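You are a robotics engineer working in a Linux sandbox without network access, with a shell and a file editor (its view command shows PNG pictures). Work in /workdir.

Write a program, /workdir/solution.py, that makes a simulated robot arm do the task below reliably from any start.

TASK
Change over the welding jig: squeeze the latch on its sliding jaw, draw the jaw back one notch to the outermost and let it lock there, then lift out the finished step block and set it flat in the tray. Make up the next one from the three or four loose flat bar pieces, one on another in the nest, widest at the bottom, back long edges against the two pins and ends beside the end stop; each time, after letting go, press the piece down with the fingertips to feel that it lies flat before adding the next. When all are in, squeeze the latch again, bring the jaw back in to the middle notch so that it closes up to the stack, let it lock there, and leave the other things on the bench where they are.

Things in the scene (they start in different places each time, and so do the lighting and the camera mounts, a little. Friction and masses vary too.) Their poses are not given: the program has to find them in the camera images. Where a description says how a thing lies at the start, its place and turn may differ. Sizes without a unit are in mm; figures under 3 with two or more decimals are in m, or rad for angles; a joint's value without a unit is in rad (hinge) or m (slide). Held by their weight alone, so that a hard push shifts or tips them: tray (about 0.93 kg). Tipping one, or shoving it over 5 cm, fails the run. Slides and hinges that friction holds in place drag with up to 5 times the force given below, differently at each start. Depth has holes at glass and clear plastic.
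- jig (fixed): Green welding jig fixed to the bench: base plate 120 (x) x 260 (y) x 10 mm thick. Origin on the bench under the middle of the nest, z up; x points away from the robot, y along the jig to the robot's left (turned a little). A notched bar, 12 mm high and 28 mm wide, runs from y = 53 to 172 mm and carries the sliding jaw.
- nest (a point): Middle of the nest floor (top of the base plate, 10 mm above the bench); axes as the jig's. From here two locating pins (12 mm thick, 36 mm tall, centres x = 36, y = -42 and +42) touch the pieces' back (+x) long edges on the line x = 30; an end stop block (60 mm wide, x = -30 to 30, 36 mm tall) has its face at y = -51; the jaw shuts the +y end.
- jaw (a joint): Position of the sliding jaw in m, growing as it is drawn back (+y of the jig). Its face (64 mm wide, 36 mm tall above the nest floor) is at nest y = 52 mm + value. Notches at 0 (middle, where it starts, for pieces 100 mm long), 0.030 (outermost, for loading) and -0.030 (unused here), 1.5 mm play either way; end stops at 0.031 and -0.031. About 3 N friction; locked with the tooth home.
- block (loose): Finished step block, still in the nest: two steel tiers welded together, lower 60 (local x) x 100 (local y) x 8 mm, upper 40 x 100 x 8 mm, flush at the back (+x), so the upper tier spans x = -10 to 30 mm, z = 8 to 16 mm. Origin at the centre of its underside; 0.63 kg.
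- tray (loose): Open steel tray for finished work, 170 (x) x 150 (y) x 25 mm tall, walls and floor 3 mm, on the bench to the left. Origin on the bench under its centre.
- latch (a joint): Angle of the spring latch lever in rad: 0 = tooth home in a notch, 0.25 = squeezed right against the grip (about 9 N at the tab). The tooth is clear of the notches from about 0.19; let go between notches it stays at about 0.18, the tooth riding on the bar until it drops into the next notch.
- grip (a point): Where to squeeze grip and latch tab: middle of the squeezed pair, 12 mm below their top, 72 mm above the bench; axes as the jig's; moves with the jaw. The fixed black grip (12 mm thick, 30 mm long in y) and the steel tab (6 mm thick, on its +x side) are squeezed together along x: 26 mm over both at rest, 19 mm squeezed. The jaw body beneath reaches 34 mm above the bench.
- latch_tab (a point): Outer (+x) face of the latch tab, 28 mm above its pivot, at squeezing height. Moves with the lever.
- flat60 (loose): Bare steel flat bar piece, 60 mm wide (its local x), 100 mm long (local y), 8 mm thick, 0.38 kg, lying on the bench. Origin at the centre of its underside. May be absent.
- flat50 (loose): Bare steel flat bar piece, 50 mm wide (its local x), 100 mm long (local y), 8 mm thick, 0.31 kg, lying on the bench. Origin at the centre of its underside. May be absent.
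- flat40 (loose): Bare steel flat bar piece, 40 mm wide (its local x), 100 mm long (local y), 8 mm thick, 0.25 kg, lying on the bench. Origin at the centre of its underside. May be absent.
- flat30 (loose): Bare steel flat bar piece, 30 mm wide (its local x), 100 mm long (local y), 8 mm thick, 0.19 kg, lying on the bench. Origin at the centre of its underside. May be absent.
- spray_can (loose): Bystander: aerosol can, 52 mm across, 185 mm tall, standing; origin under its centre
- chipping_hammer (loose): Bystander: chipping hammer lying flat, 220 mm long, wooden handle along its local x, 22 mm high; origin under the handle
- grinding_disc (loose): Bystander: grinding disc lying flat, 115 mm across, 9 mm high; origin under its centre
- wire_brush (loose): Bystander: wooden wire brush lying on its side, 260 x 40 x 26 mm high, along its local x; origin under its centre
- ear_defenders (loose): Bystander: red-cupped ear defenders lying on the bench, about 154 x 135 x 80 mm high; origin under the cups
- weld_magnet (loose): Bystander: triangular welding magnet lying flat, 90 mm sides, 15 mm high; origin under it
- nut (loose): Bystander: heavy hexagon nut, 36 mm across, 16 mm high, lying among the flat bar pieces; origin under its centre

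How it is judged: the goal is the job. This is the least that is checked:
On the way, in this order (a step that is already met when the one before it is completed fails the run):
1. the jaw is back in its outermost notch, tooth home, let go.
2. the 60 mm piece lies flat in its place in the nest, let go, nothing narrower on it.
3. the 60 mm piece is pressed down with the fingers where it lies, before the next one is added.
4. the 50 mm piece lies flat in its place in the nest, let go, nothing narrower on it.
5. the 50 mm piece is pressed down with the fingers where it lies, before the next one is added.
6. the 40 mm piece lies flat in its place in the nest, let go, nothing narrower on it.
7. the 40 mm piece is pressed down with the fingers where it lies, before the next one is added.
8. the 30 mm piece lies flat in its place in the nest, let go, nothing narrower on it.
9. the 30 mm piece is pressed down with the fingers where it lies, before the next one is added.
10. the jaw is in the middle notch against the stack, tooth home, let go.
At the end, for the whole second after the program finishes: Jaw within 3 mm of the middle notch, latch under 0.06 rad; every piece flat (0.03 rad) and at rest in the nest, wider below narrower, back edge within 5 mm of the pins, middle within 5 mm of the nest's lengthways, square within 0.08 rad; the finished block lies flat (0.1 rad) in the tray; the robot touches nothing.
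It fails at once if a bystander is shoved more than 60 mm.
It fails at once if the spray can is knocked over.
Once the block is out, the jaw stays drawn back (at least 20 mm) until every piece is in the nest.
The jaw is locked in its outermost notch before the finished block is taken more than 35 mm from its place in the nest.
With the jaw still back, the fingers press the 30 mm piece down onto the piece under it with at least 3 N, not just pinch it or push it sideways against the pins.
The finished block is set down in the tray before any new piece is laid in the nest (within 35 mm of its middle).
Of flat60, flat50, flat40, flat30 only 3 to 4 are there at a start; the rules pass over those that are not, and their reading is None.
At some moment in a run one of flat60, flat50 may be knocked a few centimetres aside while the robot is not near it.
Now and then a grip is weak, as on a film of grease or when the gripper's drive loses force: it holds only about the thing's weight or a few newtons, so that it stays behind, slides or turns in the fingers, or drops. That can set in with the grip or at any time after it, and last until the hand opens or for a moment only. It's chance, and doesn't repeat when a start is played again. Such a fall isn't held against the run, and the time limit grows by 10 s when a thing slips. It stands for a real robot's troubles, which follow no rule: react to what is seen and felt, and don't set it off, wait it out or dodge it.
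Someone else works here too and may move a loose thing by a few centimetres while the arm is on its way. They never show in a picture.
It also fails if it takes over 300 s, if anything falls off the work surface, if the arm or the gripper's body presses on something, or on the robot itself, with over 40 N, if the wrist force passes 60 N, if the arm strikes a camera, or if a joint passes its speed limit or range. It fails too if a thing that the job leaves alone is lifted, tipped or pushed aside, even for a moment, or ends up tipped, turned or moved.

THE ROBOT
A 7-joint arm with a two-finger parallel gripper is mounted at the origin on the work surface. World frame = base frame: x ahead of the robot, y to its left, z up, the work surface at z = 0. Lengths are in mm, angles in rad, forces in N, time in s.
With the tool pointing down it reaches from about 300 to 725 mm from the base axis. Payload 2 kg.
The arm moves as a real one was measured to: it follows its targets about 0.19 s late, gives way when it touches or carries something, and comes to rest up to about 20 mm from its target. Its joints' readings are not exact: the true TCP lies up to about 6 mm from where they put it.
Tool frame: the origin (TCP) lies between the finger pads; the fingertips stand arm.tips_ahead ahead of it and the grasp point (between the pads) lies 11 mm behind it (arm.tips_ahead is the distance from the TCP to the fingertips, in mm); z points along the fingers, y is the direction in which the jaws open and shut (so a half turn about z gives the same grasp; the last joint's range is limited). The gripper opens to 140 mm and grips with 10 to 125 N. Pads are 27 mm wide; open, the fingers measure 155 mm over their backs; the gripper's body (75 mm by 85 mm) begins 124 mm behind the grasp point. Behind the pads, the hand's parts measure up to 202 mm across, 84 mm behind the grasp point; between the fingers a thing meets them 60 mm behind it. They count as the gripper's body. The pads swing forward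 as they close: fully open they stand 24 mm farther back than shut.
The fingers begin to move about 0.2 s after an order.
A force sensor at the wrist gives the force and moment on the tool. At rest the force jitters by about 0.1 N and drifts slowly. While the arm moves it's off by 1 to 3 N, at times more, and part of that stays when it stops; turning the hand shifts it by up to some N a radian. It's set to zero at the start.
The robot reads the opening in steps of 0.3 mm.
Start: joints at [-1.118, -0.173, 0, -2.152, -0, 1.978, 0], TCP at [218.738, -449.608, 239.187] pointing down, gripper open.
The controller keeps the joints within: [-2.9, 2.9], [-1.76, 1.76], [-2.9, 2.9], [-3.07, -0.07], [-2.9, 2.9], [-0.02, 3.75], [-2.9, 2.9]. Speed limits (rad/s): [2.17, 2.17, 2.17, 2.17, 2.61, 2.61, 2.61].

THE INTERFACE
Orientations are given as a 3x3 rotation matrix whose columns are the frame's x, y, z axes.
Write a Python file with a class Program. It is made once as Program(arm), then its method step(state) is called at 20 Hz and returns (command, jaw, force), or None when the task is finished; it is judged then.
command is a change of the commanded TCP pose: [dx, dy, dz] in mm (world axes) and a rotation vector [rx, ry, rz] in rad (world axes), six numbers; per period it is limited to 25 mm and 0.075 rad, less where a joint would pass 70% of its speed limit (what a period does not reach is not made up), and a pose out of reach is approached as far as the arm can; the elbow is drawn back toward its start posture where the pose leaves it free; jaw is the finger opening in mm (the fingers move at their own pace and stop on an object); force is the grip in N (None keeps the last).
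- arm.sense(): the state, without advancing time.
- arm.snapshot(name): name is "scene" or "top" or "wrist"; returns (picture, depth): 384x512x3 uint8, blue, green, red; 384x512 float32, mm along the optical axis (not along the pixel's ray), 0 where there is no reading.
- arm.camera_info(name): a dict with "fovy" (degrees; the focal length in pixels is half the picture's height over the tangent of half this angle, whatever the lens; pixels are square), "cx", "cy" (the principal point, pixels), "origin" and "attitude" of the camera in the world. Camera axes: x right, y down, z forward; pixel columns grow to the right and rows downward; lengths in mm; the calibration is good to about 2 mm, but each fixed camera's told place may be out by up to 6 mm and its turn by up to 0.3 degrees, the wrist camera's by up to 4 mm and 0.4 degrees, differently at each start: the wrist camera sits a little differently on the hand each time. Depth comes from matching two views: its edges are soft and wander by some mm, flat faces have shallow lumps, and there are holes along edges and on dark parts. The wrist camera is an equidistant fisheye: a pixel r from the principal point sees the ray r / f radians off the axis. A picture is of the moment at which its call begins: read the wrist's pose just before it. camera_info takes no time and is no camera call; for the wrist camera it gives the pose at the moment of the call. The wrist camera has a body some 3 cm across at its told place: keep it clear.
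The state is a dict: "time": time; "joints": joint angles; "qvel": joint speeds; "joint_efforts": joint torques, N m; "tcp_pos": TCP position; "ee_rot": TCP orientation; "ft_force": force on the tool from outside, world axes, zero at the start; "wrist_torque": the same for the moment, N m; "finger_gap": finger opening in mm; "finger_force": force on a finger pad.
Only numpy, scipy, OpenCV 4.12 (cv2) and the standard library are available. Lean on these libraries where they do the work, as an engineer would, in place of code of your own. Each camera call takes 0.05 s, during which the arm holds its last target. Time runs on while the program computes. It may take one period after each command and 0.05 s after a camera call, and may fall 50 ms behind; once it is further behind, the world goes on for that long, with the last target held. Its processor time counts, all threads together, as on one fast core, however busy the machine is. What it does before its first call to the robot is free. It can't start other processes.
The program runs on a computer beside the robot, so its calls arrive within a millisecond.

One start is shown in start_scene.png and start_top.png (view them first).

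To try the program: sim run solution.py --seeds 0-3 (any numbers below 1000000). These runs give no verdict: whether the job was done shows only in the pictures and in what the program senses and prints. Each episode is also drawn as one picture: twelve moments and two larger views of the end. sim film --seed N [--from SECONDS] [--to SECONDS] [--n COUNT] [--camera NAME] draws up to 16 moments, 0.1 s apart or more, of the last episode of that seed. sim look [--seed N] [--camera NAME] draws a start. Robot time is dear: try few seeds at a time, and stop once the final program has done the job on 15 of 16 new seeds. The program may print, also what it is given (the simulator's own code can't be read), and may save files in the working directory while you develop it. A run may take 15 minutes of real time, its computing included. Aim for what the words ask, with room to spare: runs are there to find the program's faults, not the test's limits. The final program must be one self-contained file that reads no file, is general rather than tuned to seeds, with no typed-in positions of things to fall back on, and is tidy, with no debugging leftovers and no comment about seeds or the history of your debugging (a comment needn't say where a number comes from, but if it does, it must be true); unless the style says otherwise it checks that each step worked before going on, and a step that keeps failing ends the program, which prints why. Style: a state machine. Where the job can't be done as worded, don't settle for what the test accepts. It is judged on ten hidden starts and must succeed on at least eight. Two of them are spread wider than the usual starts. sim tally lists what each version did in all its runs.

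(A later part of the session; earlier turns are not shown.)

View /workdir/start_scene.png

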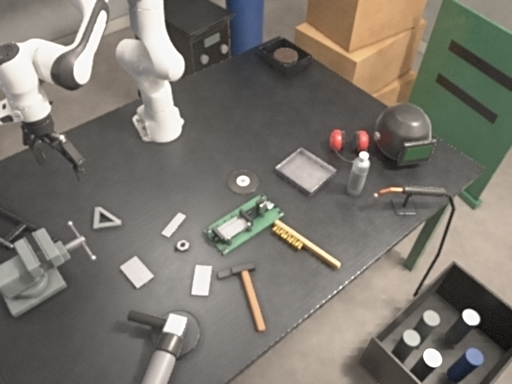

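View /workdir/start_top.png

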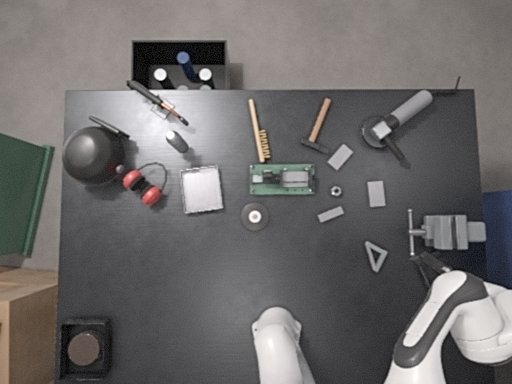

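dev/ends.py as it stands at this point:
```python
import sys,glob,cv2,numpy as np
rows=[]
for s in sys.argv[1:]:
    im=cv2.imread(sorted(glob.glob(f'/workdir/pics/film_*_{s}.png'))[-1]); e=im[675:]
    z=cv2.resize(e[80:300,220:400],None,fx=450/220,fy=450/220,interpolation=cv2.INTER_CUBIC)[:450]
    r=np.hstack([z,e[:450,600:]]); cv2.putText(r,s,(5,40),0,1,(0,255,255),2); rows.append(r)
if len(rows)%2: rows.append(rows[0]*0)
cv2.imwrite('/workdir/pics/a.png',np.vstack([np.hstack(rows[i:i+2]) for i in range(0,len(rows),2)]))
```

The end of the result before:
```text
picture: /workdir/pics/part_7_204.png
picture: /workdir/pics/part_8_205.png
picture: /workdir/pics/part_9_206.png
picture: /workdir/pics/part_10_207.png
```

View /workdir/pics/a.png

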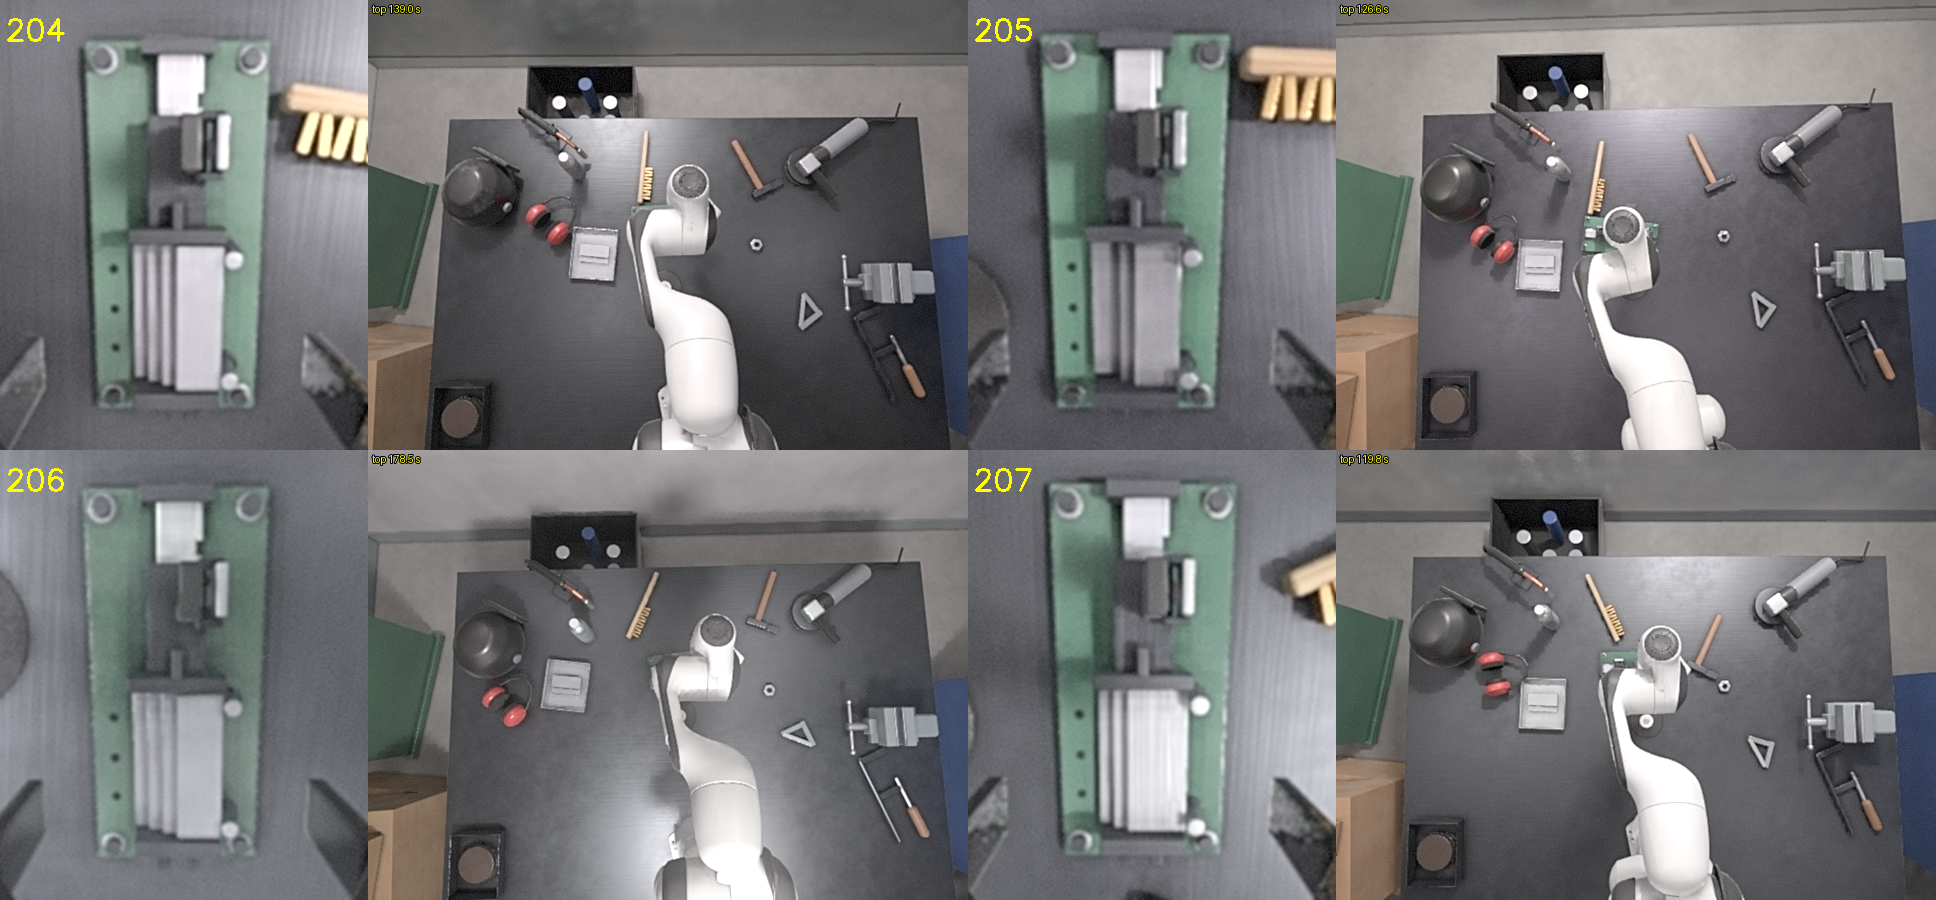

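```bash
cd /workdir && python3 -c "
import cv2,numpy as np,glob
rows=[]
for s in (204,205,206,207):
    im=cv2.imread(glob.glob(f'pics/part_*_{s}.png')[-1])
    t=[cv2.cvtColor(im[r*450:(r+1)*450,c*600:(c+1)*600],cv2.COLOR_BGR2GRAY)[110:330,150:500] for r in (0,1) for c in (0,1)]
    rows.append(np.hstack([cv2.resize(np.dstack([t[0],t[0],x]),None,fx=1.8,fy=1.8,interpolation=cv2.INTER_CUBIC) for x in t[1:]]))
cv2.imwrite('pics/a.png',np.vstack(rows))"
```

View /workdir/pics/a.png

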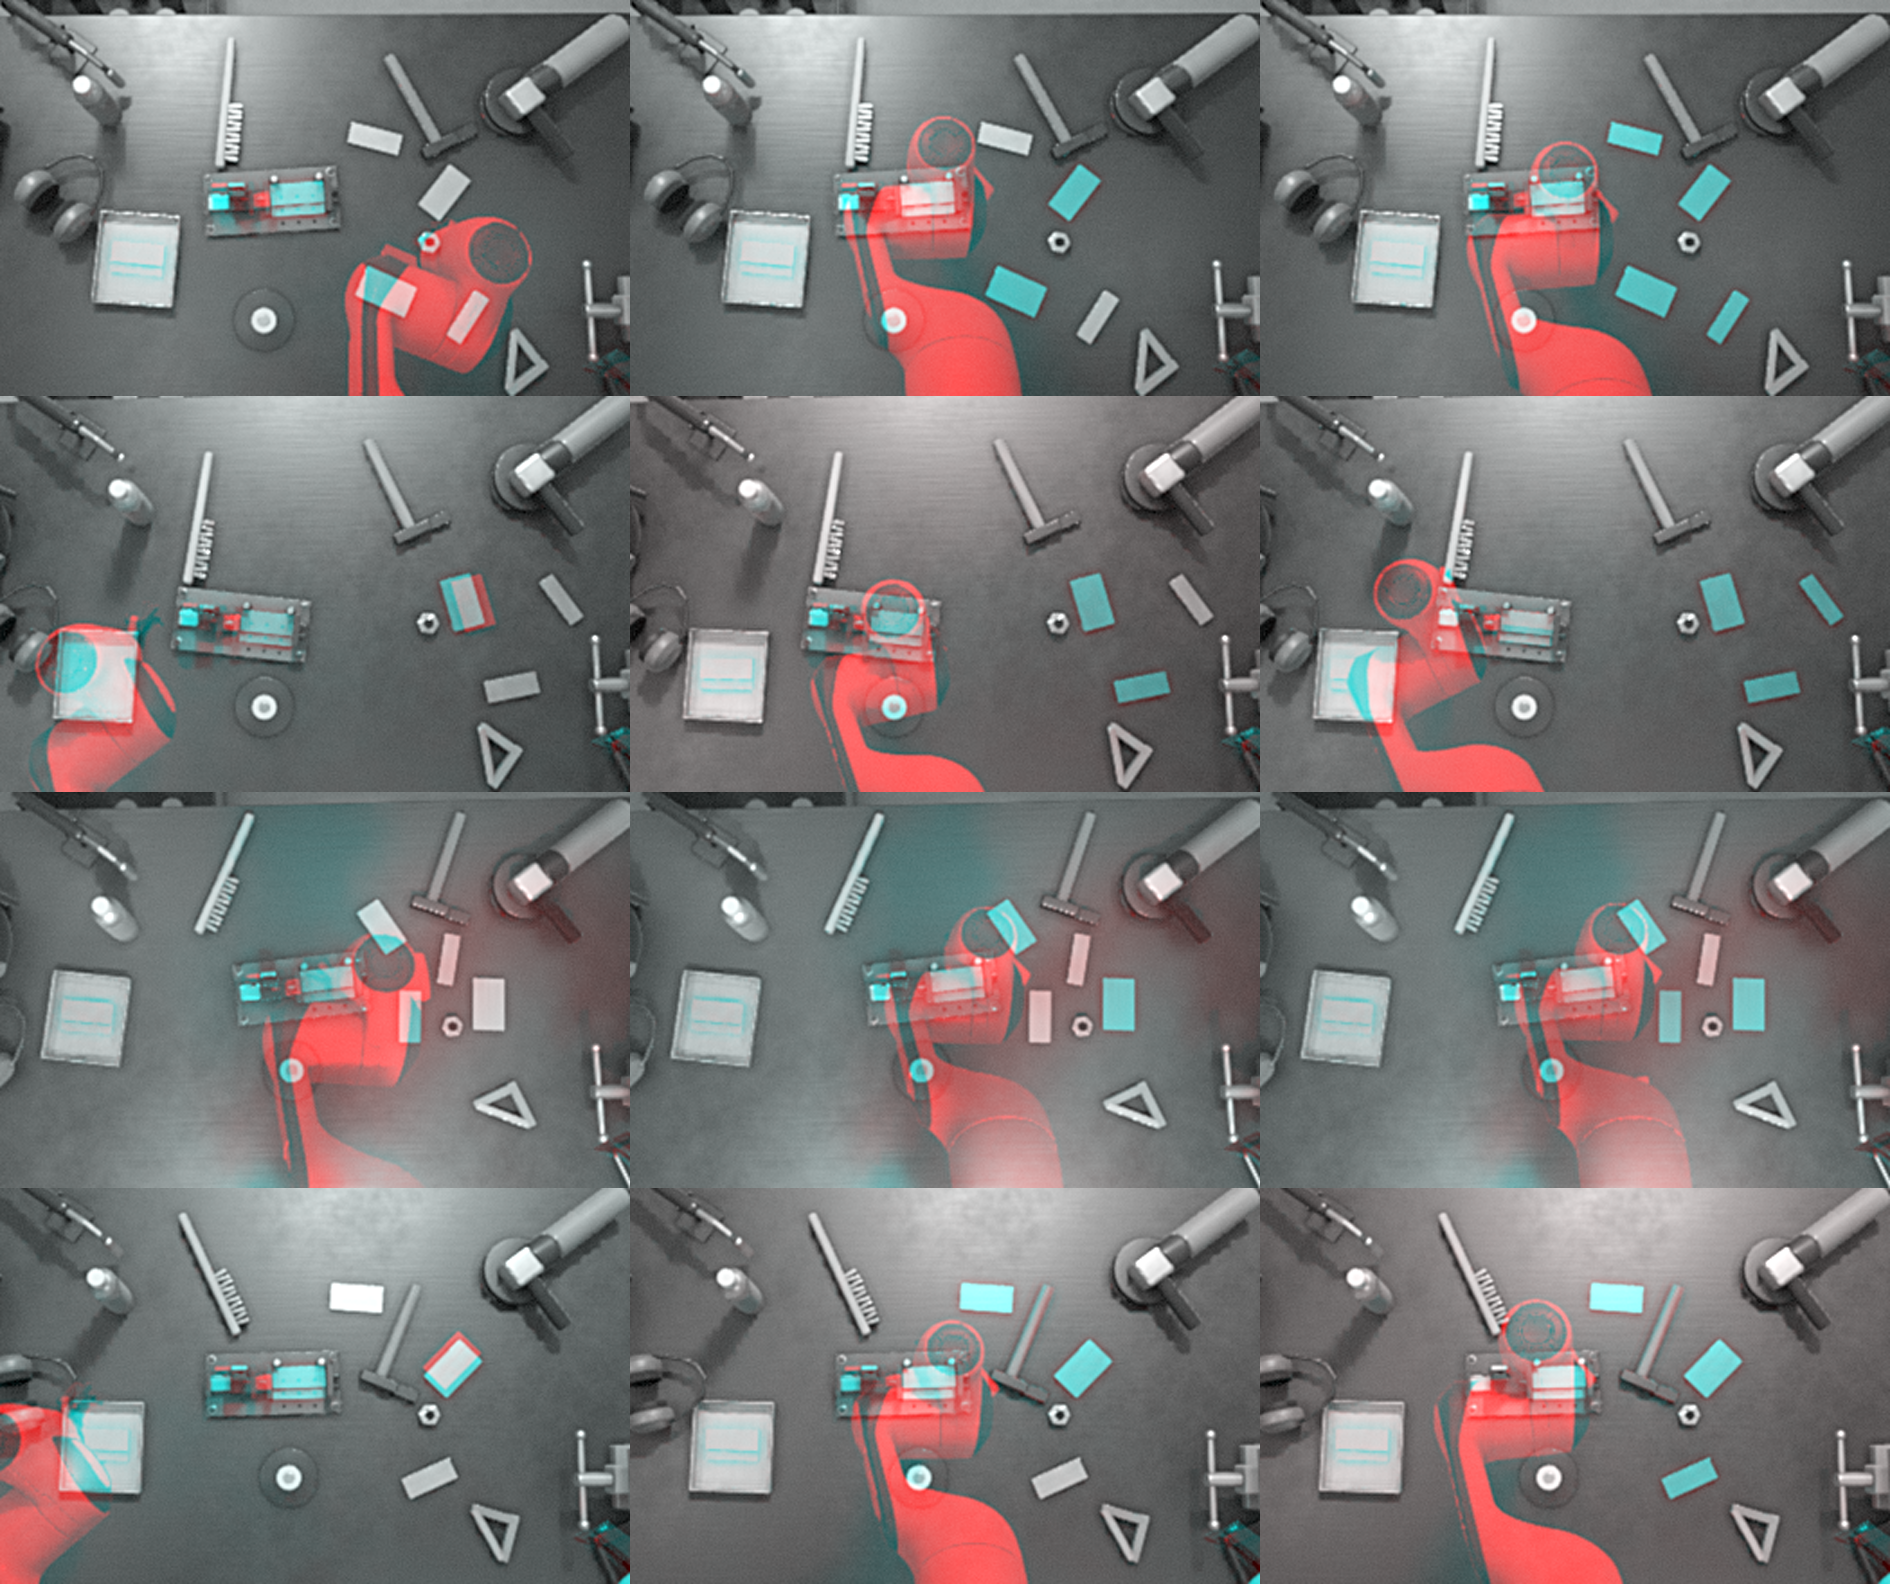

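```bash
cd /workdir && sim film --seed 207 --from 48.9 --to 62 --n 4 --camera scene;  sim film --seed 207 --from 0 --to 62 --n 4 --camera top; sim film --seed 207 --from 48.9 --to 51.9 --n 4 --camera top; python3 -c "
import cv2,numpy as np,glob,re
f=sorted(glob.glob('pics/part_*_207.png'),key=lambda s:int(s.split('_')[1]));print(f)
def T(n):
    im=cv2.imread(n);return [cv2.cvtColor(im[r*450:(r+1)*450,c*600:(c+1)*600],cv2.COLOR_BGR2GRAY)[140:260,310:440] for r in (0,1) for c in (0,1)]
a=T(f[0]);b=T(f[-2]);c=T(f[-1])
o=lambda x,y:cv2.resize(np.dstack([x,x,y]),None,fx=4,fy=4,interpolation=cv2.INTER_CUBIC)
cv2.imwrite('pics/a.png',np.vstack([np.hstack([o(a[0],c[0]),o(a[0],c[1]),o(a[0],c[3])]),np.hstack([o(a[0],b[3]),o(b[3],a[2]),o(b[3],a[3])])]))"
```

View /workdir/pics/a.png

```text
picture: /workdir/pics/part_11_207.png
picture: /workdir/pics/part_12_207.png
picture: /workdir/pics/part_13_207.png
['pics/part_10_207.png', 'pics/part_11_207.png', 'pics/part_12_207.png', 'pics/part_13_207.png']
```

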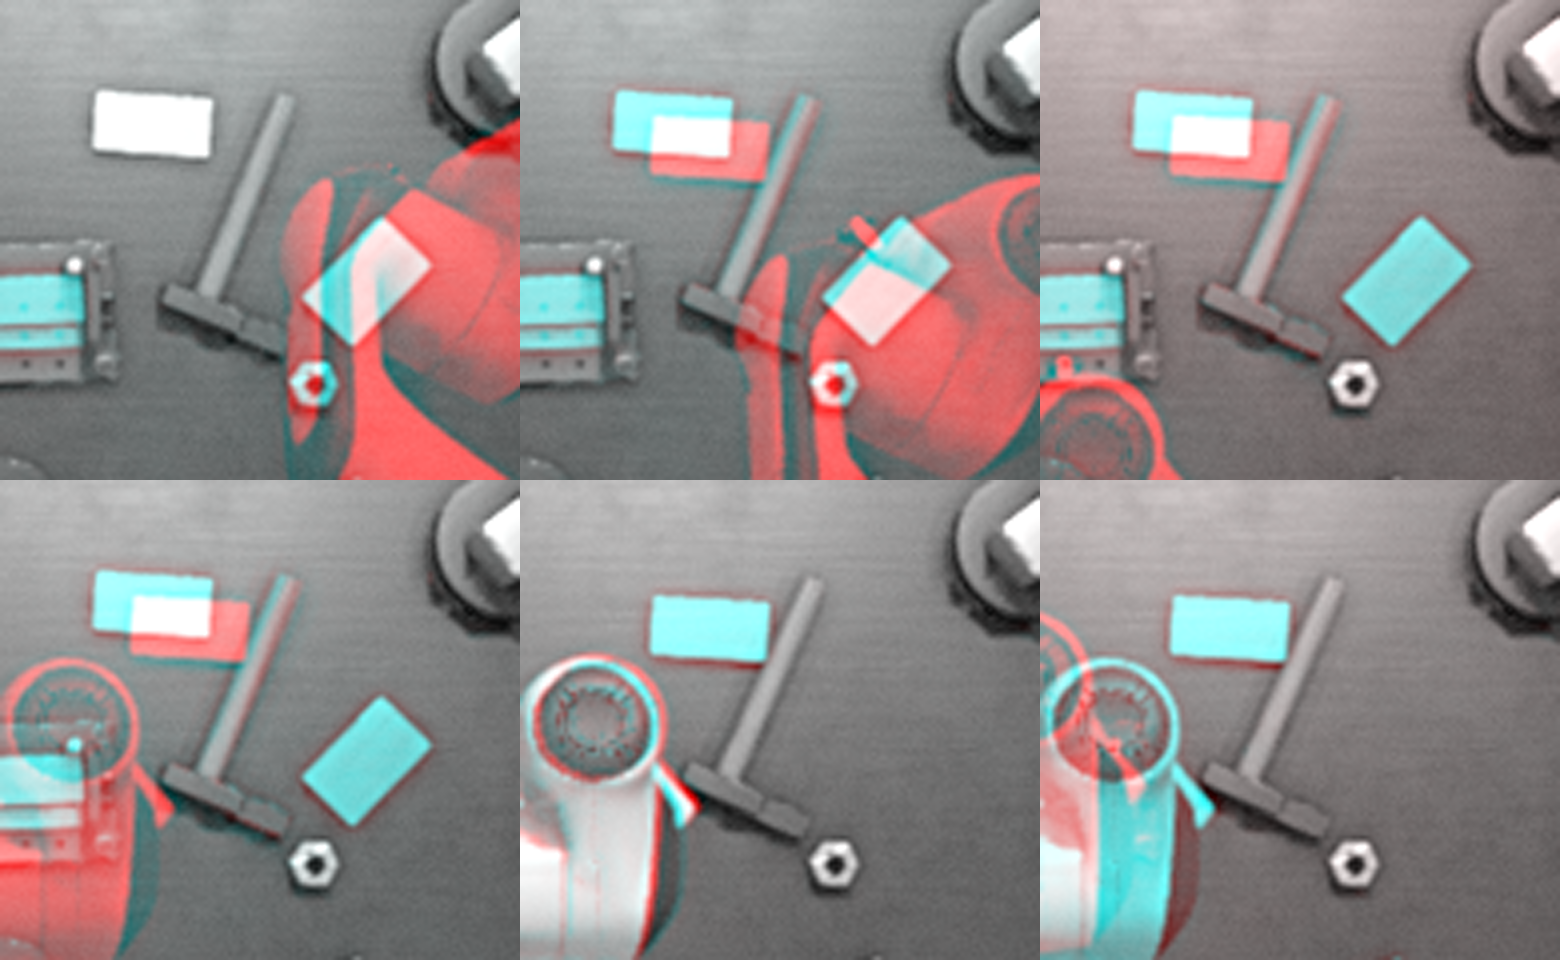

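```bash
cd /workdir && sim run solution.py --seeds 208-211; sim tally | tail -1; python3 dev/ends.py 208 209 210 211
```

View /workdir/pics/a.png

```text
seed 208: ran (144.06 s, 0.11 s of it while the program computed)
  peaks (forces smoothed over 0.04 s; joint_speed as a share of its limit): {'wrist_N': 13.24, 'joint_speed': 0.47}; upsets: ['flat60 knocked at 33.4 s']
  printed:
    [  2.2 s] bars found: [60, 50, 40, 30]
    [ 18.2 s] jaw at 30.5 mm, latch home
    [ 35.7 s] the block lies flat in the tray
    [ 62.7 s] flat60 pressed with 8.7 N, -0.5 mm from its flat height
    [ 64.1 s] flat60 is in: -0.3 mm from the pins, -0.4 mm along, 0.016 rad askew
    [ 85.3 s] flat50 pressed with 9.2 N, -0.7 mm from its flat height
    [ 86.6 s] flat50 is in: -0.1 mm from the pins, -1.6 mm along, 0.004 rad askew
    [107.9 s] flat40 pressed with 8.9 N, -0.6 mm from its flat height
    [109.3 s] flat40 is in: 0.0 mm from the pins, -1.7 mm along, 0.007 rad askew
    [117.3 s] weak grip (8 N), gripping again
    [131.4 s] flat30 pressed with 9.0 N, -0.6 mm from its flat height
    [132.6 s] flat30 is in: 0.3 mm from the pins, -2.1 mm along, 0.001 rad askew
    [142.7 s] jaw at 0.3 mm, latch home
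    [142.7 s] done
seed 209: ran (138.31 s, 0.06 s of it while the program computed)
  peaks (forces smoothed over 0.04 s; joint_speed as a share of its limit): {'wrist_N': 11.89, 'joint_speed': 0.47}
  printed:
    [  7.4 s] bars found: [50, 40, 30]
    [ 23.2 s] jaw at 31.5 mm, latch home
    [ 31.1 s] block, pick: the part slipped in the fingers
    [ 39.8 s] block, pick: the part slipped in the fingers
    [ 56.7 s] the block lies flat in the tray
    [ 80.7 s] flat50 pressed with 10.2 N, -0.5 mm from its flat height
    [ 82.0 s] flat50 is in: 0.1 mm from the pins, 0.6 mm along, 0.009 rad askew
    [103.9 s] flat40 pressed with 9.0 N, -0.5 mm from its flat height
    [105.2 s] flat40 is in: 0.2 mm from the pins, -1.2 mm along, -0.002 rad askew
    [125.7 s] flat30 pressed with 9.0 N, -0.6 mm from its flat height
    [127.0 s] flat30 is in: 0.4 mm from the pins, -1.3 mm along, 0.005 rad askew
    [137.0 s] jaw at 1.0 mm, latch home
    [137.0 s] done
seed 210: ran (118.47 s, 0.12 s of it while the program computed)
  peaks (forces smoothed over 0.04 s; joint_speed as a share of its limit): {'wrist_N': 11.27, 'joint_speed': 0.46}; upsets: ['flat50 was moved 23 mm at 4.7 s', 'flat50 knocked at 21.8 s']
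  printed:
    [  5.2 s] bars found: [50, 40, 30]
    [ 20.6 s] jaw at 31.8 mm, latch home
    [ 38.3 s] the block lies flat in the tray
    [ 63.0 s] flat50 pressed with 10.9 N, -0.7 mm from its flat height
    [ 64.5 s] flat50 is in: -0.8 mm from the pins, 0.9 mm along, 0.004 rad askew
    [ 84.5 s] flat40 pressed with 9.5 N, -0.5 mm from its flat height
    [ 85.9 s] flat40 is in: -0.7 mm from the pins, -1.2 mm along, -0.004 rad askew
    [105.9 s] flat30 pressed with 9.2 N, -0.5 mm from its flat height
    [107.2 s] flat30 is in: -0.3 mm from the pins, -1.0 mm along, 0.002 rad askew
    [117.1 s] jaw at 1.1 mm, latch home
    [117.1 s] done
seed 211: ran (117.62 s, 0.12 s of it while the program computed)
  peaks (forces smoothed over 0.04 s; joint_speed as a share of its limit): {'wrist_N': 11.39, 'joint_speed': 0.46}; upsets: ['flat50 knocked at 31.5 s', 'flat60 was moved 22 mm at 41.4 s']
  printed:
    [  5.3 s] bars found: [60, 50, 30]
    [ 20.8 s] jaw at 30.3 mm, latch home
    [ 38.5 s] the block lies flat in the tray
    [ 62.4 s] flat60 pressed with 9.1 N, -0.8 mm from its flat height
    [ 63.8 s] flat60 is in: -0.9 mm from the pins, -1.1 mm along, 0.001 rad askew
    [ 83.2 s] flat50 pressed with 8.8 N, -0.6 mm from its flat height
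    [ 84.6 s] flat50 is in: -0.5 mm from the pins, -2.4 mm along, 0.005 rad askew
    [104.9 s] flat30 pressed with 8.8 N, -0.5 mm from its flat height
    [106.2 s] flat30 is in: -0.2 mm from the pins, -1.5 mm along, 0.004 rad askew
    [116.3 s] jaw at 0.0 mm, latch home
    [116.3 s] done
seed 208 drawn, picture: /workdir/pics/film_68_208.png
seed 209 drawn, picture: /workdir/pics/film_68_209.png
seed 210 drawn, picture: /workdir/pics/film_68_210.png
seed 211 drawn, picture: /workdir/pics/film_68_211.png
4 run
version 16, solution.py as it stands: 12 runs, on seeds 200-211; peak wrist force 15 N, highest fall 1 mm, largest shift of a thing to be left alone 8 mm
```

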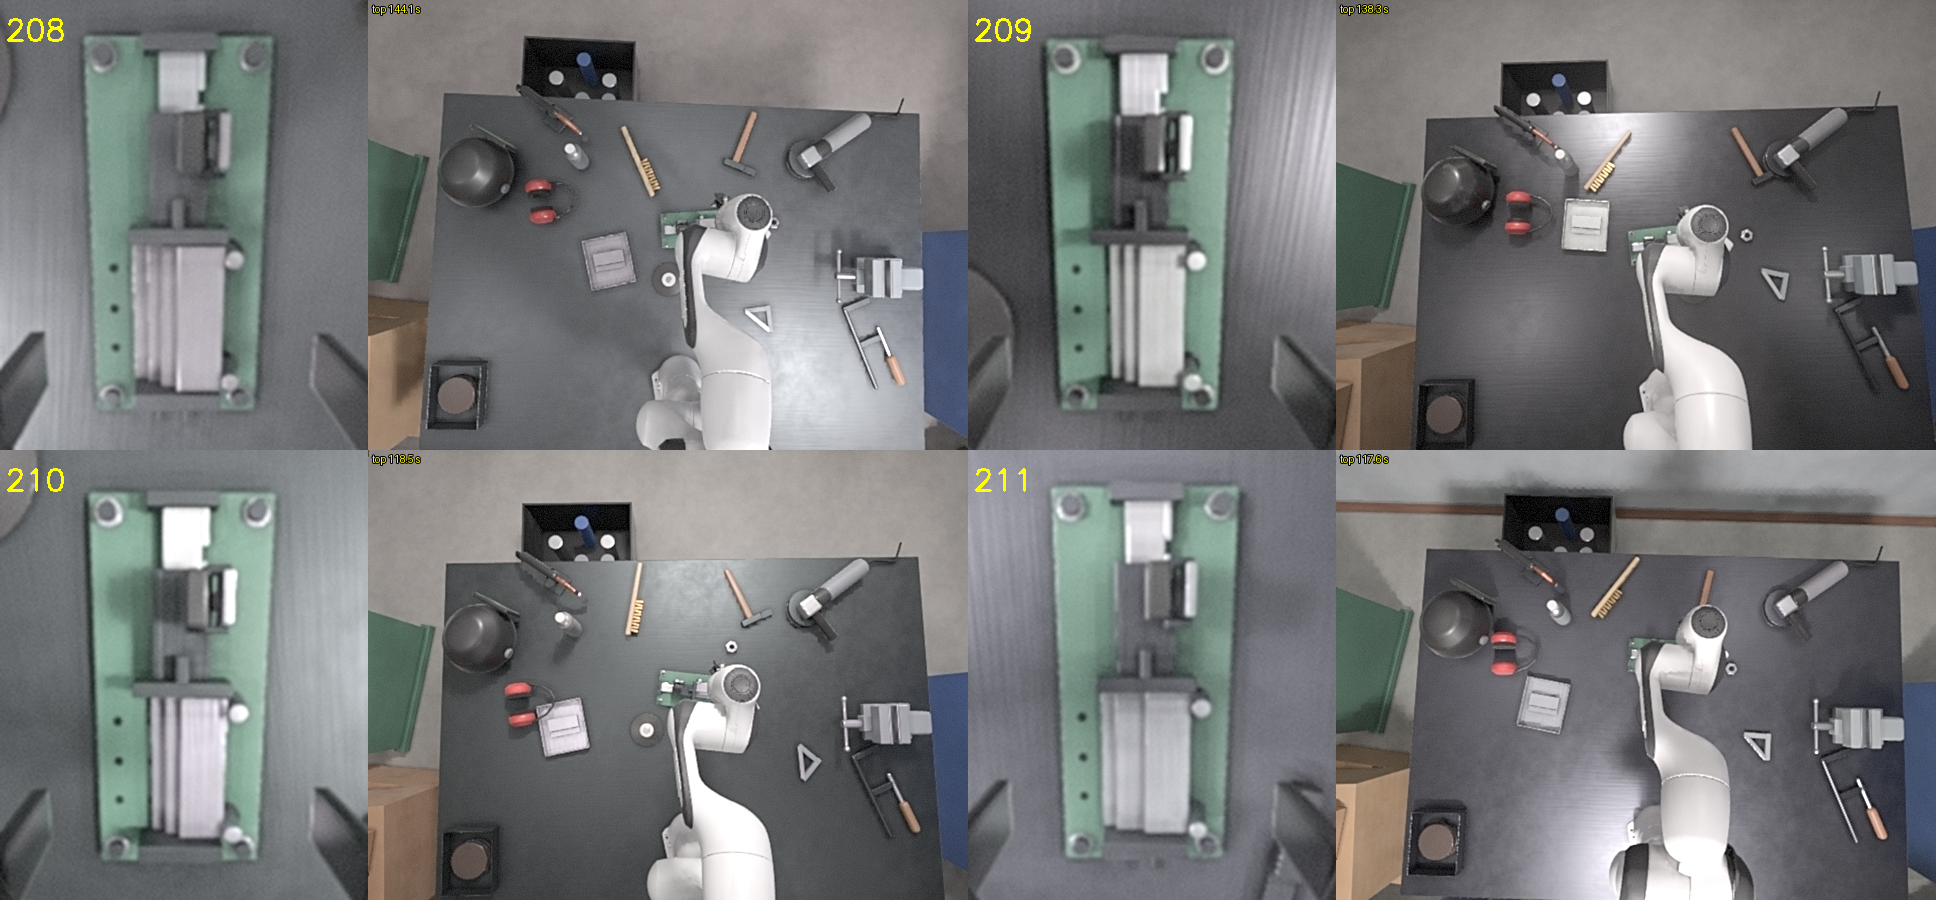

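```bash
cd /workdir && sim film --seed 209 --from 28 --to 41.5 --n 16 --camera wrist; sim run solution.py --seeds 212-215; sim tally | tail -1; python3 dev/ends.py 212 213 214 215; cp $(ls -t pics/part_*_209.png | head -1) pics/b.png
```

View /workdir/pics/a.png

View /workdir/pics/b.png

```text
picture: /workdir/pics/part_14_209.png
seed 212: ran (151.26 s, 0.11 s of it while the program computed)
  peaks (forces smoothed over 0.04 s; joint_speed as a share of its limit): {'wrist_N': 9.3, 'joint_speed': 0.51}
  printed:
    [  2.2 s] bars found: [60, 50, 40, 30]
    [ 17.5 s] jaw at 30.5 mm, latch home
    [ 34.7 s] the block lies flat in the tray
    [ 58.8 s] flat60 pressed with 8.9 N, -1.0 mm from its flat height
    [ 60.3 s] flat60 is in: -0.1 mm from the pins, -0.2 mm along, 0.008 rad askew
    [ 80.3 s] flat50 pressed with 8.8 N, -0.7 mm from its flat height
    [ 81.7 s] flat50 is in: 0.1 mm from the pins, -1.5 mm along, 0.007 rad askew
    [ 90.3 s] weak grip (29 N), gripping again
    [117.0 s] flat40 pressed with 9.2 N, -0.5 mm from its flat height
    [118.4 s] flat40 is in: 0.2 mm from the pins, -0.3 mm along, 0.007 rad askew
    [139.3 s] flat30 pressed with 8.9 N, -0.8 mm from its flat height
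    [140.5 s] flat30 is in: 0.2 mm from the pins, -1.8 mm along, 0.004 rad askew
    [149.9 s] jaw at -0.2 mm, latch home
    [149.9 s] done
seed 213: ran (123.25 s, 0.1 s of it while the program computed)
  peaks (forces smoothed over 0.04 s; joint_speed as a share of its limit): {'wrist_N': 13.03, 'joint_speed': 0.46}
  printed:
    [  5.1 s] bars found: [60, 40, 30]
    [ 21.5 s] jaw at 30.8 mm, latch home
    [ 38.0 s] the block lies flat in the tray
    [ 63.5 s] flat60 pressed with 9.0 N, -0.9 mm from its flat height
    [ 64.8 s] flat60 is in: -1.4 mm from the pins, -1.4 mm along, -0.003 rad askew
    [ 86.0 s] flat40 pressed with 8.9 N, -0.8 mm from its flat height
    [ 87.5 s] flat40 is in: -1.3 mm from the pins, -2.4 mm along, 0.006 rad askew
    [110.0 s] flat30 pressed with 9.0 N, -0.7 mm from its flat height
    [111.3 s] flat30 is in: -0.9 mm from the pins, -0.3 mm along, -0.010 rad askew
    [121.9 s] jaw at 0.4 mm, latch home
    [121.9 s] done
seed 214: ran (119.56 s, 0.11 s of it while the program computed)
  peaks (forces smoothed over 0.04 s; joint_speed as a share of its limit): {'wrist_N': 12.88, 'joint_speed': 0.44}; upsets: ['flat60 was moved 24 mm at 0.7 s', 'flat60 knocked at 23.5 s']
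  printed:
    [  5.1 s] bars found: [60, 40, 30]
    [ 21.1 s] jaw at 30.4 mm, latch home
    [ 39.0 s] the block lies flat in the tray
    [ 64.4 s] flat60 pressed with 8.9 N, -0.8 mm from its flat height
    [ 65.9 s] flat60 is in: -0.7 mm from the pins, -0.3 mm along, 0.008 rad askew
    [ 86.4 s] flat40 pressed with 8.9 N, -0.7 mm from its flat height
    [ 87.8 s] flat40 is in: -0.6 mm from the pins, -0.9 mm along, -0.005 rad askew
    [106.6 s] flat30 pressed with 9.0 N, -0.5 mm from its flat height
    [107.9 s] flat30 is in: -0.6 mm from the pins, -1.5 mm along, 0.004 rad askew
    [118.2 s] jaw at -0.1 mm, latch home
    [118.2 s] done
seed 215: ran (143.6 s, 0.1 s of it while the program computed)
  peaks (forces smoothed over 0.04 s; joint_speed as a share of its limit): {'wrist_N': 12.77, 'joint_speed': 0.44}; upsets: ['flat60 was moved 25 mm at 4.2 s', 'flat60 knocked at 86.7 s']
  printed:
    [  5.0 s] bars found: [60, 40, 30]
    [ 21.1 s] jaw at 30.6 mm, latch home
    [ 38.0 s] the block lies flat in the tray
    [ 55.3 s] flat60, to_nest: the bar came to rest +6.5 mm from its seat
    [ 69.7 s] weak grip (15 N), gripping again
    [ 83.8 s] flat60 pressed with 8.8 N, -0.8 mm from its flat height
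    [ 85.2 s] flat60 is in: -0.1 mm from the pins, -1.2 mm along, -0.010 rad askew
    [108.5 s] flat40 pressed with 9.0 N, -0.8 mm from its flat height
    [110.0 s] flat40 is in: 0.6 mm from the pins, -2.2 mm along, 0.010 rad askew
    [130.7 s] flat30 pressed with 8.9 N, -0.8 mm from its flat height
    [132.1 s] flat30 is in: 0.6 mm from the pins, -2.4 mm along, 0.002 rad askew
    [142.2 s] jaw at -0.0 mm, latch home
    [142.2 s] done
seed 212 drawn, picture: /workdir/pics/film_72_212.png
seed 213 drawn, picture: /workdir/pics/film_72_213.png
seed 214 drawn, picture: /workdir/pics/film_72_214.png
seed 215 drawn, picture: /workdir/pics/film_72_215.png
4 run
version 16, solution.py as it stands: 16 runs, on seeds 200-215; peak wrist force 15 N, highest fall 1 mm, largest shift of a thing to be left alone 8 mm
```

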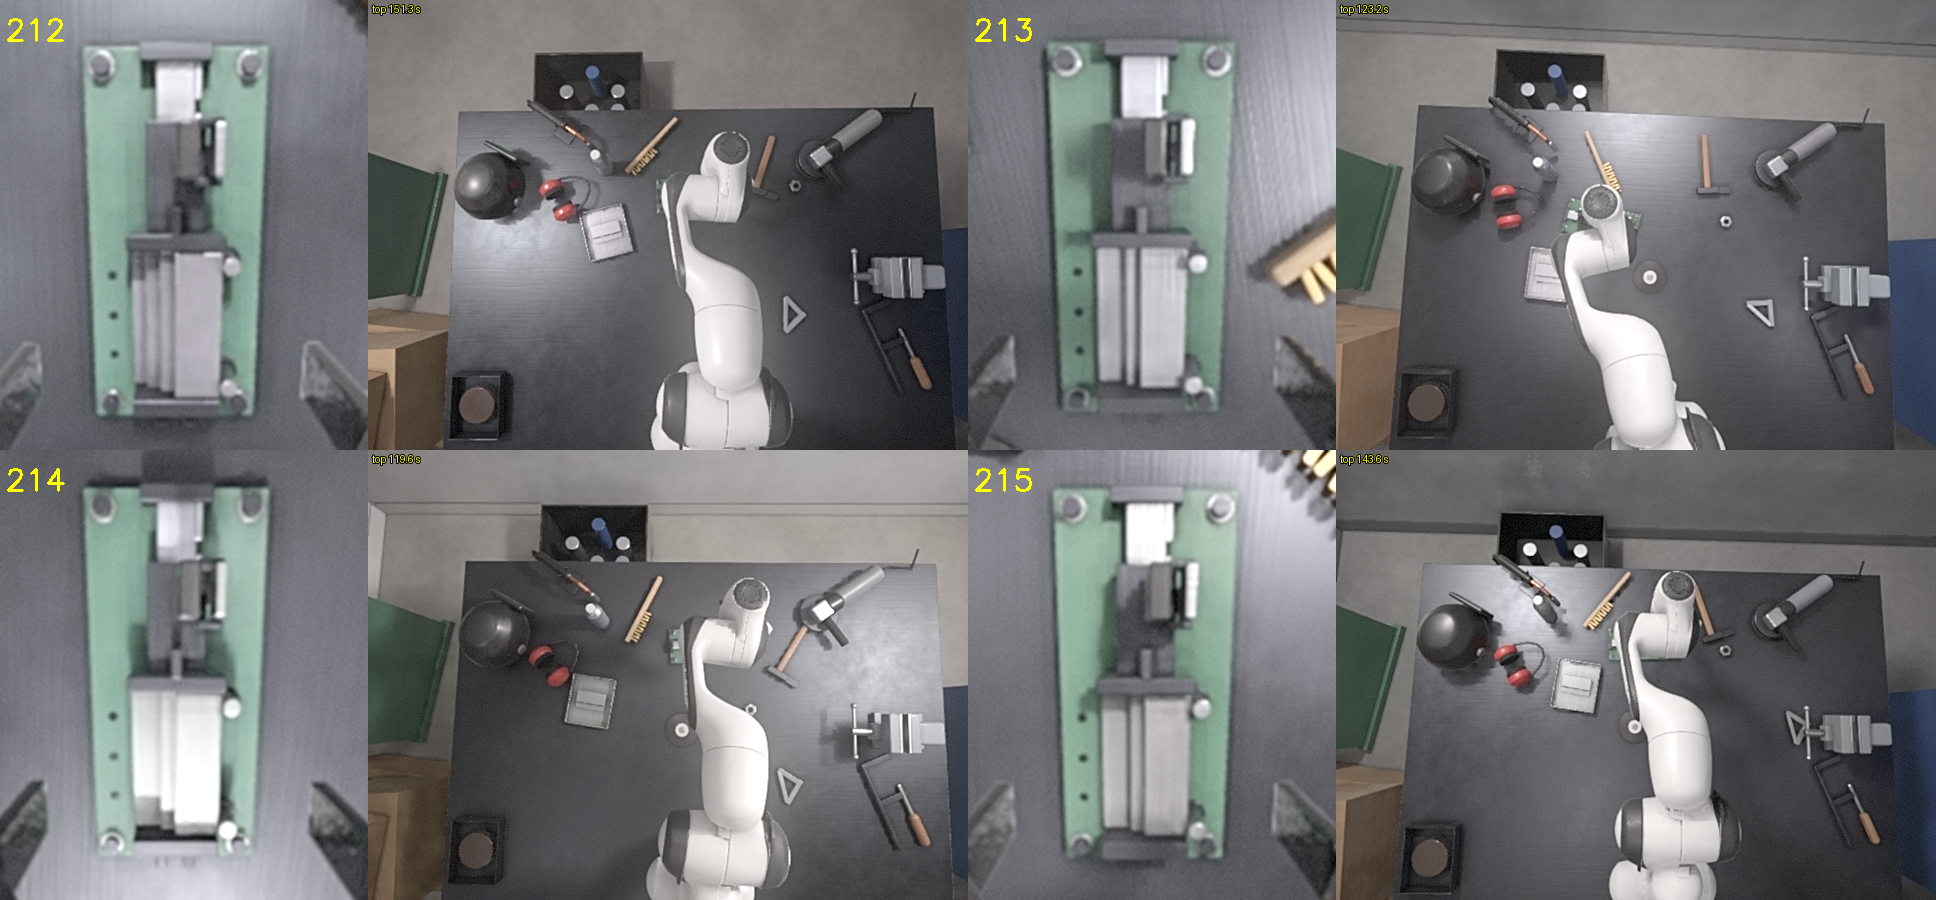

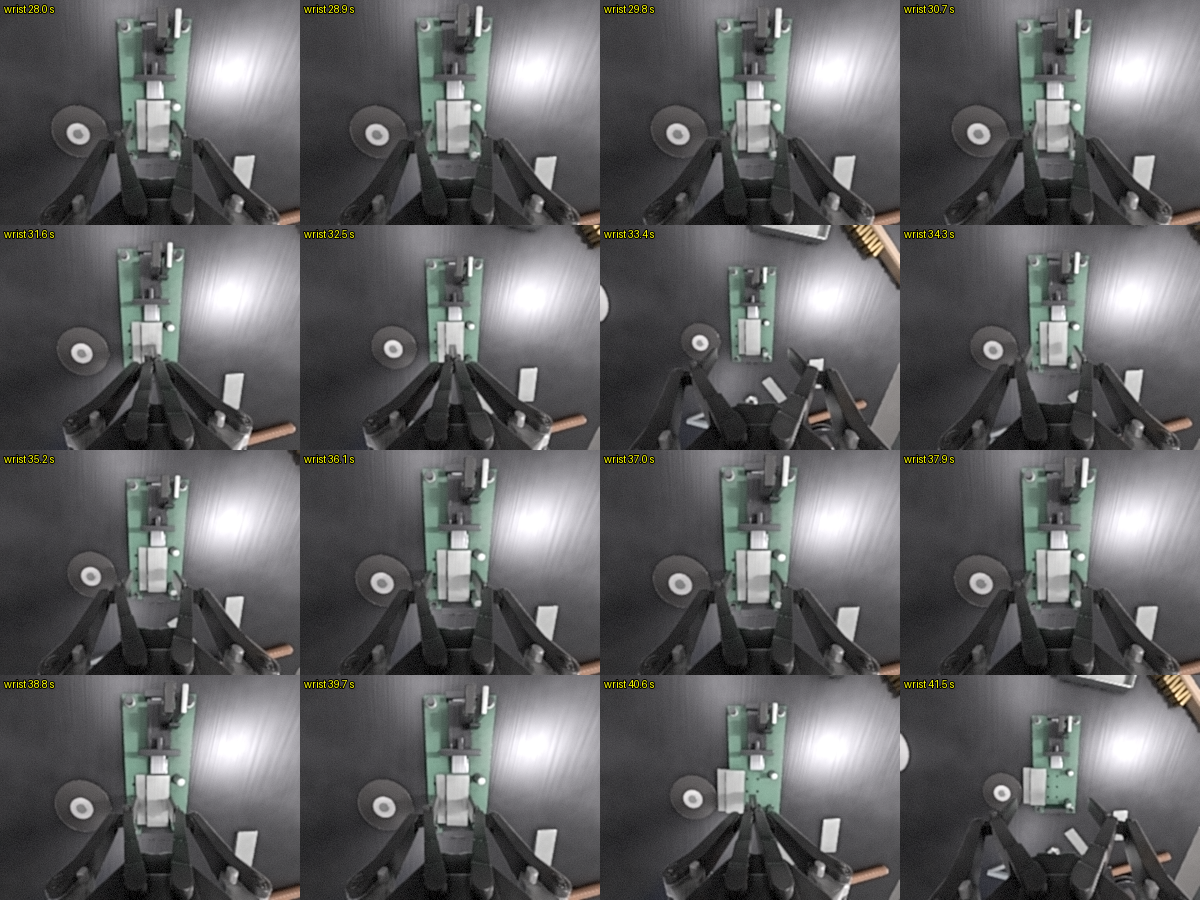

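```bash
cd /workdir && for s in 200 201 202 208 209 210 211 212 213 214 215; do sim film --seed $s --from 0 --to 1 --n 4 --camera top >/dev/null; done; python3 -c "
import cv2,numpy as np,glob,os
T=[]
for s in (200,201,202,208,209,210,211,212,213,214,215):
    a=cv2.imread(max(glob.glob(f'pics/part_*_{s}.png'),key=os.path.getmtime))[:450,:600]
    b=cv2.imread(glob.glob(f'pics/film_*_{s}.png')[-1])[675:1125,600:]
    a,b=[cv2.cvtColor(x,cv2.COLOR_BGR2GRAY)[105:345,120:480] for x in (a,b)]
    x=cv2.resize(np.dstack([a,a,b]),None,fx=1.8,fy=1.8,interpolation=cv2.INTER_CUBIC);cv2.putText(x,str(s),(5,420),0,1,(0,255,255),2);T.append(x)
T.append(T[0]*0)
cv2.imwrite('pics/a.png',np.vstack([np.hstack(T[i:i+3]) for i in range(0,12,3)]))"; cat dev/part1.py dev/part2.py | cmp - solution.py; grep -nE "seed|debug|open\(|pickle|TODO" solution.py; sim tally | tail -1
```

View /workdir/pics/a.png

```text
version 16, solution.py as it stands: 16 runs, on seeds 200-215; peak wrist force 15 N, highest fall 1 mm, largest shift of a thing to be left alone 8 mm
```

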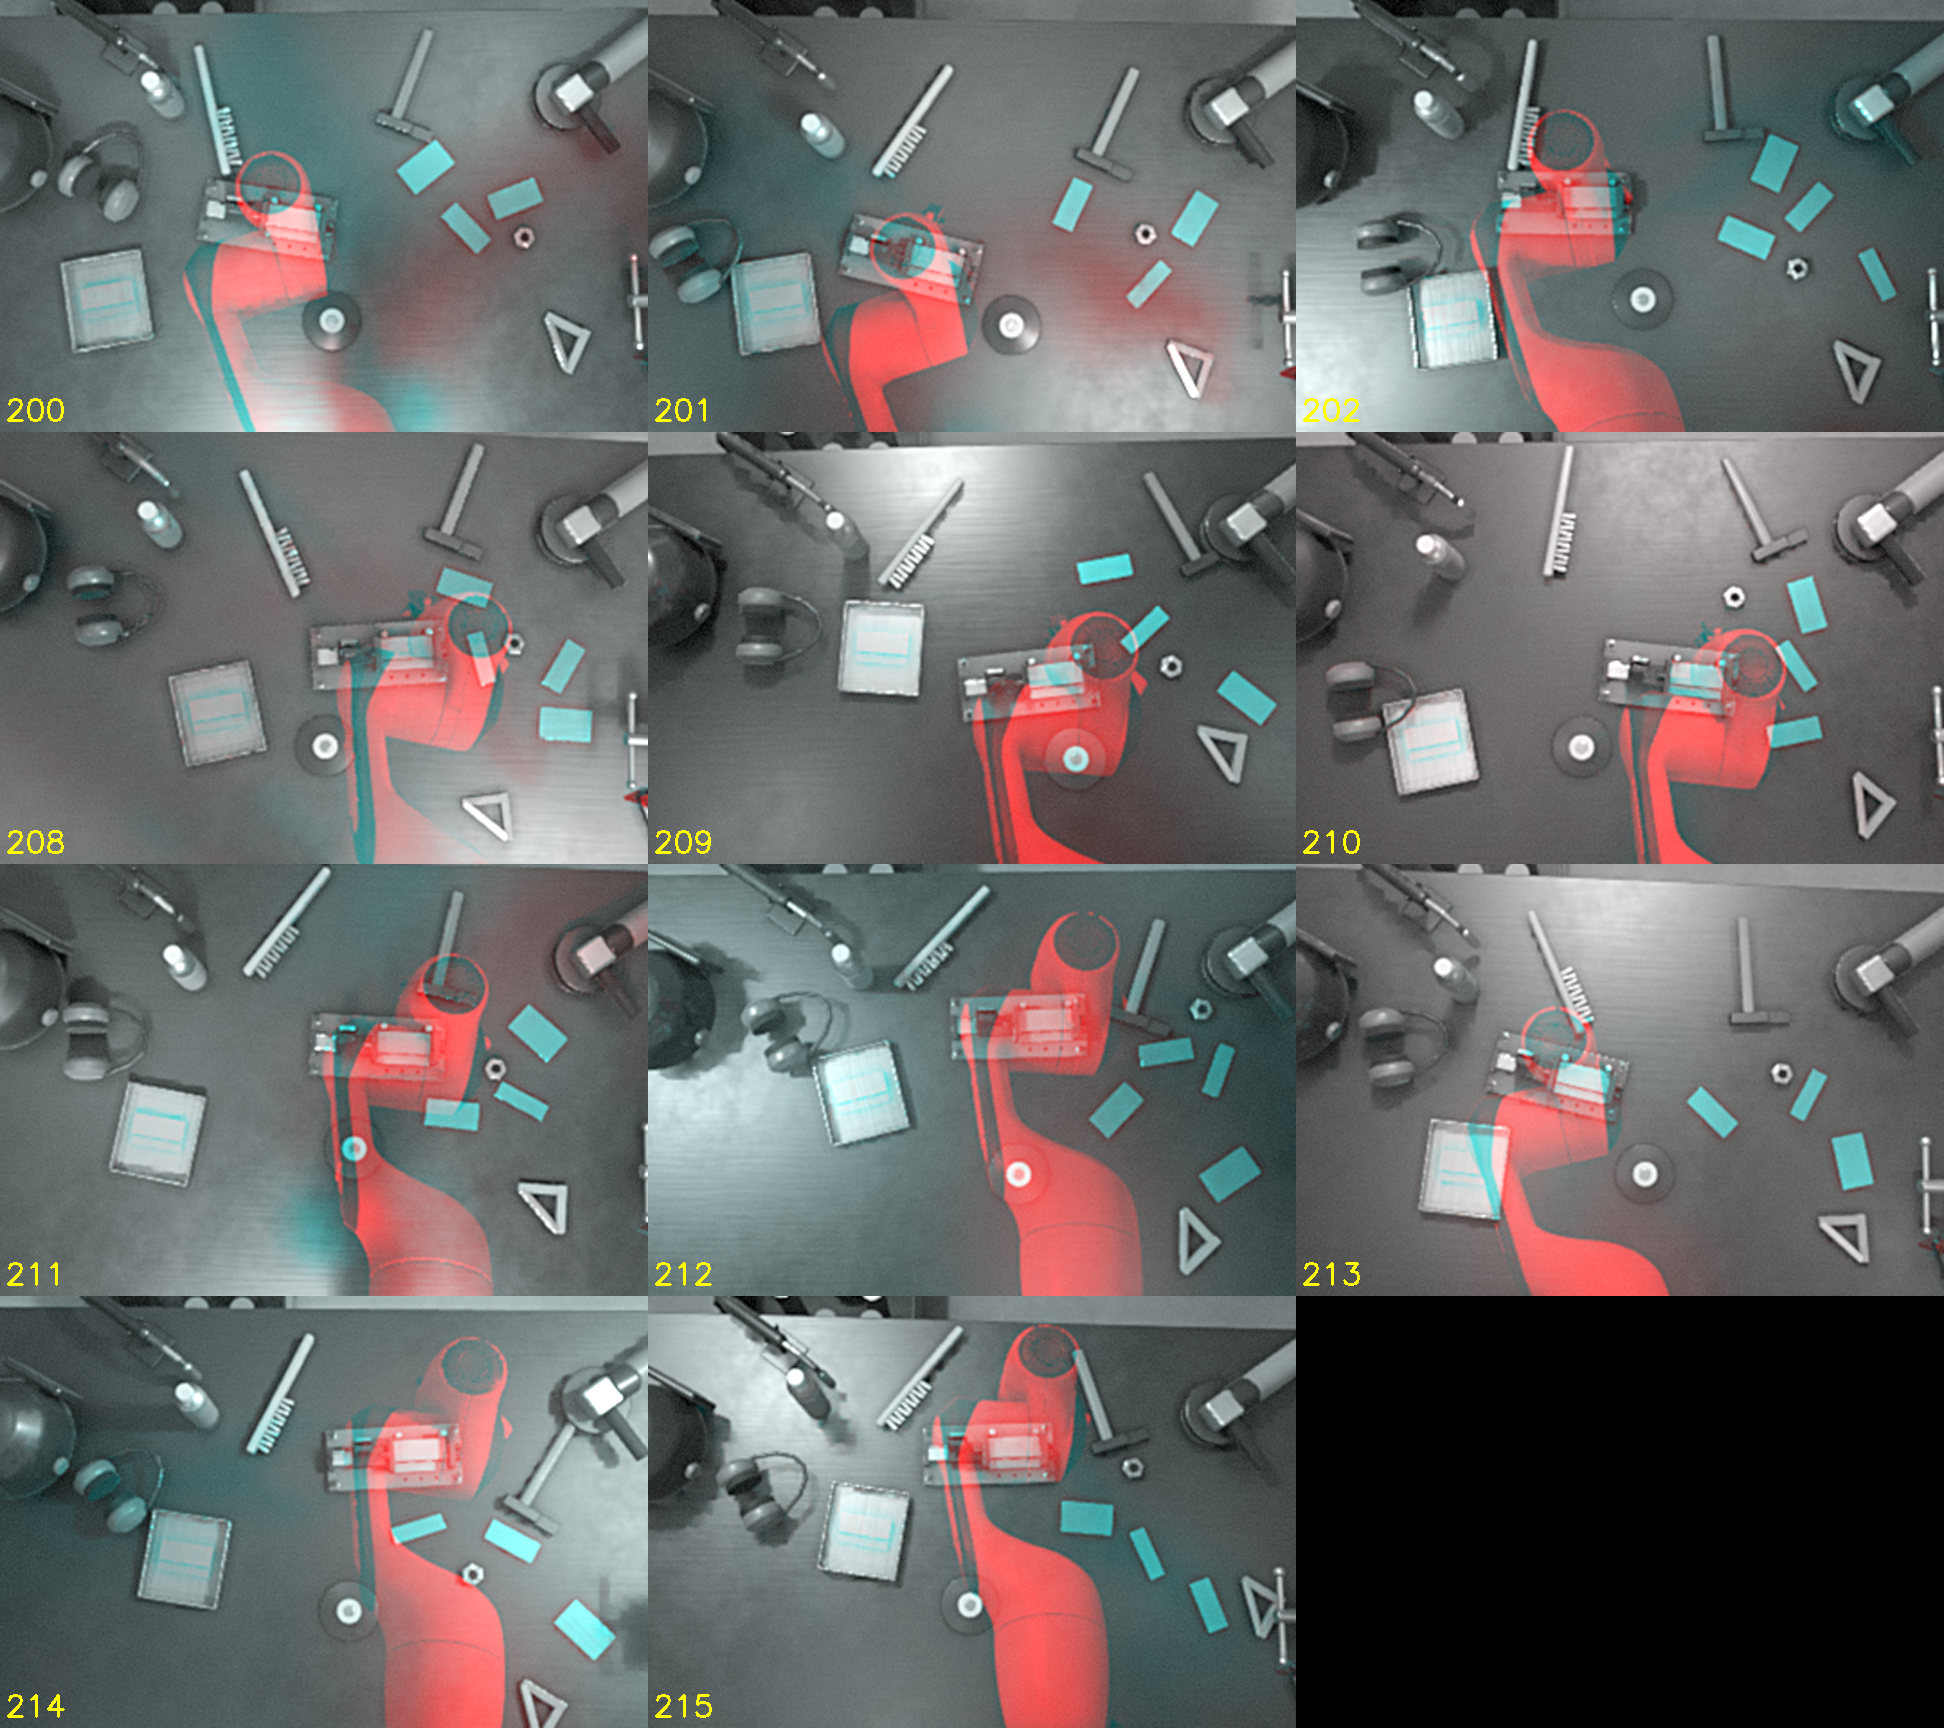

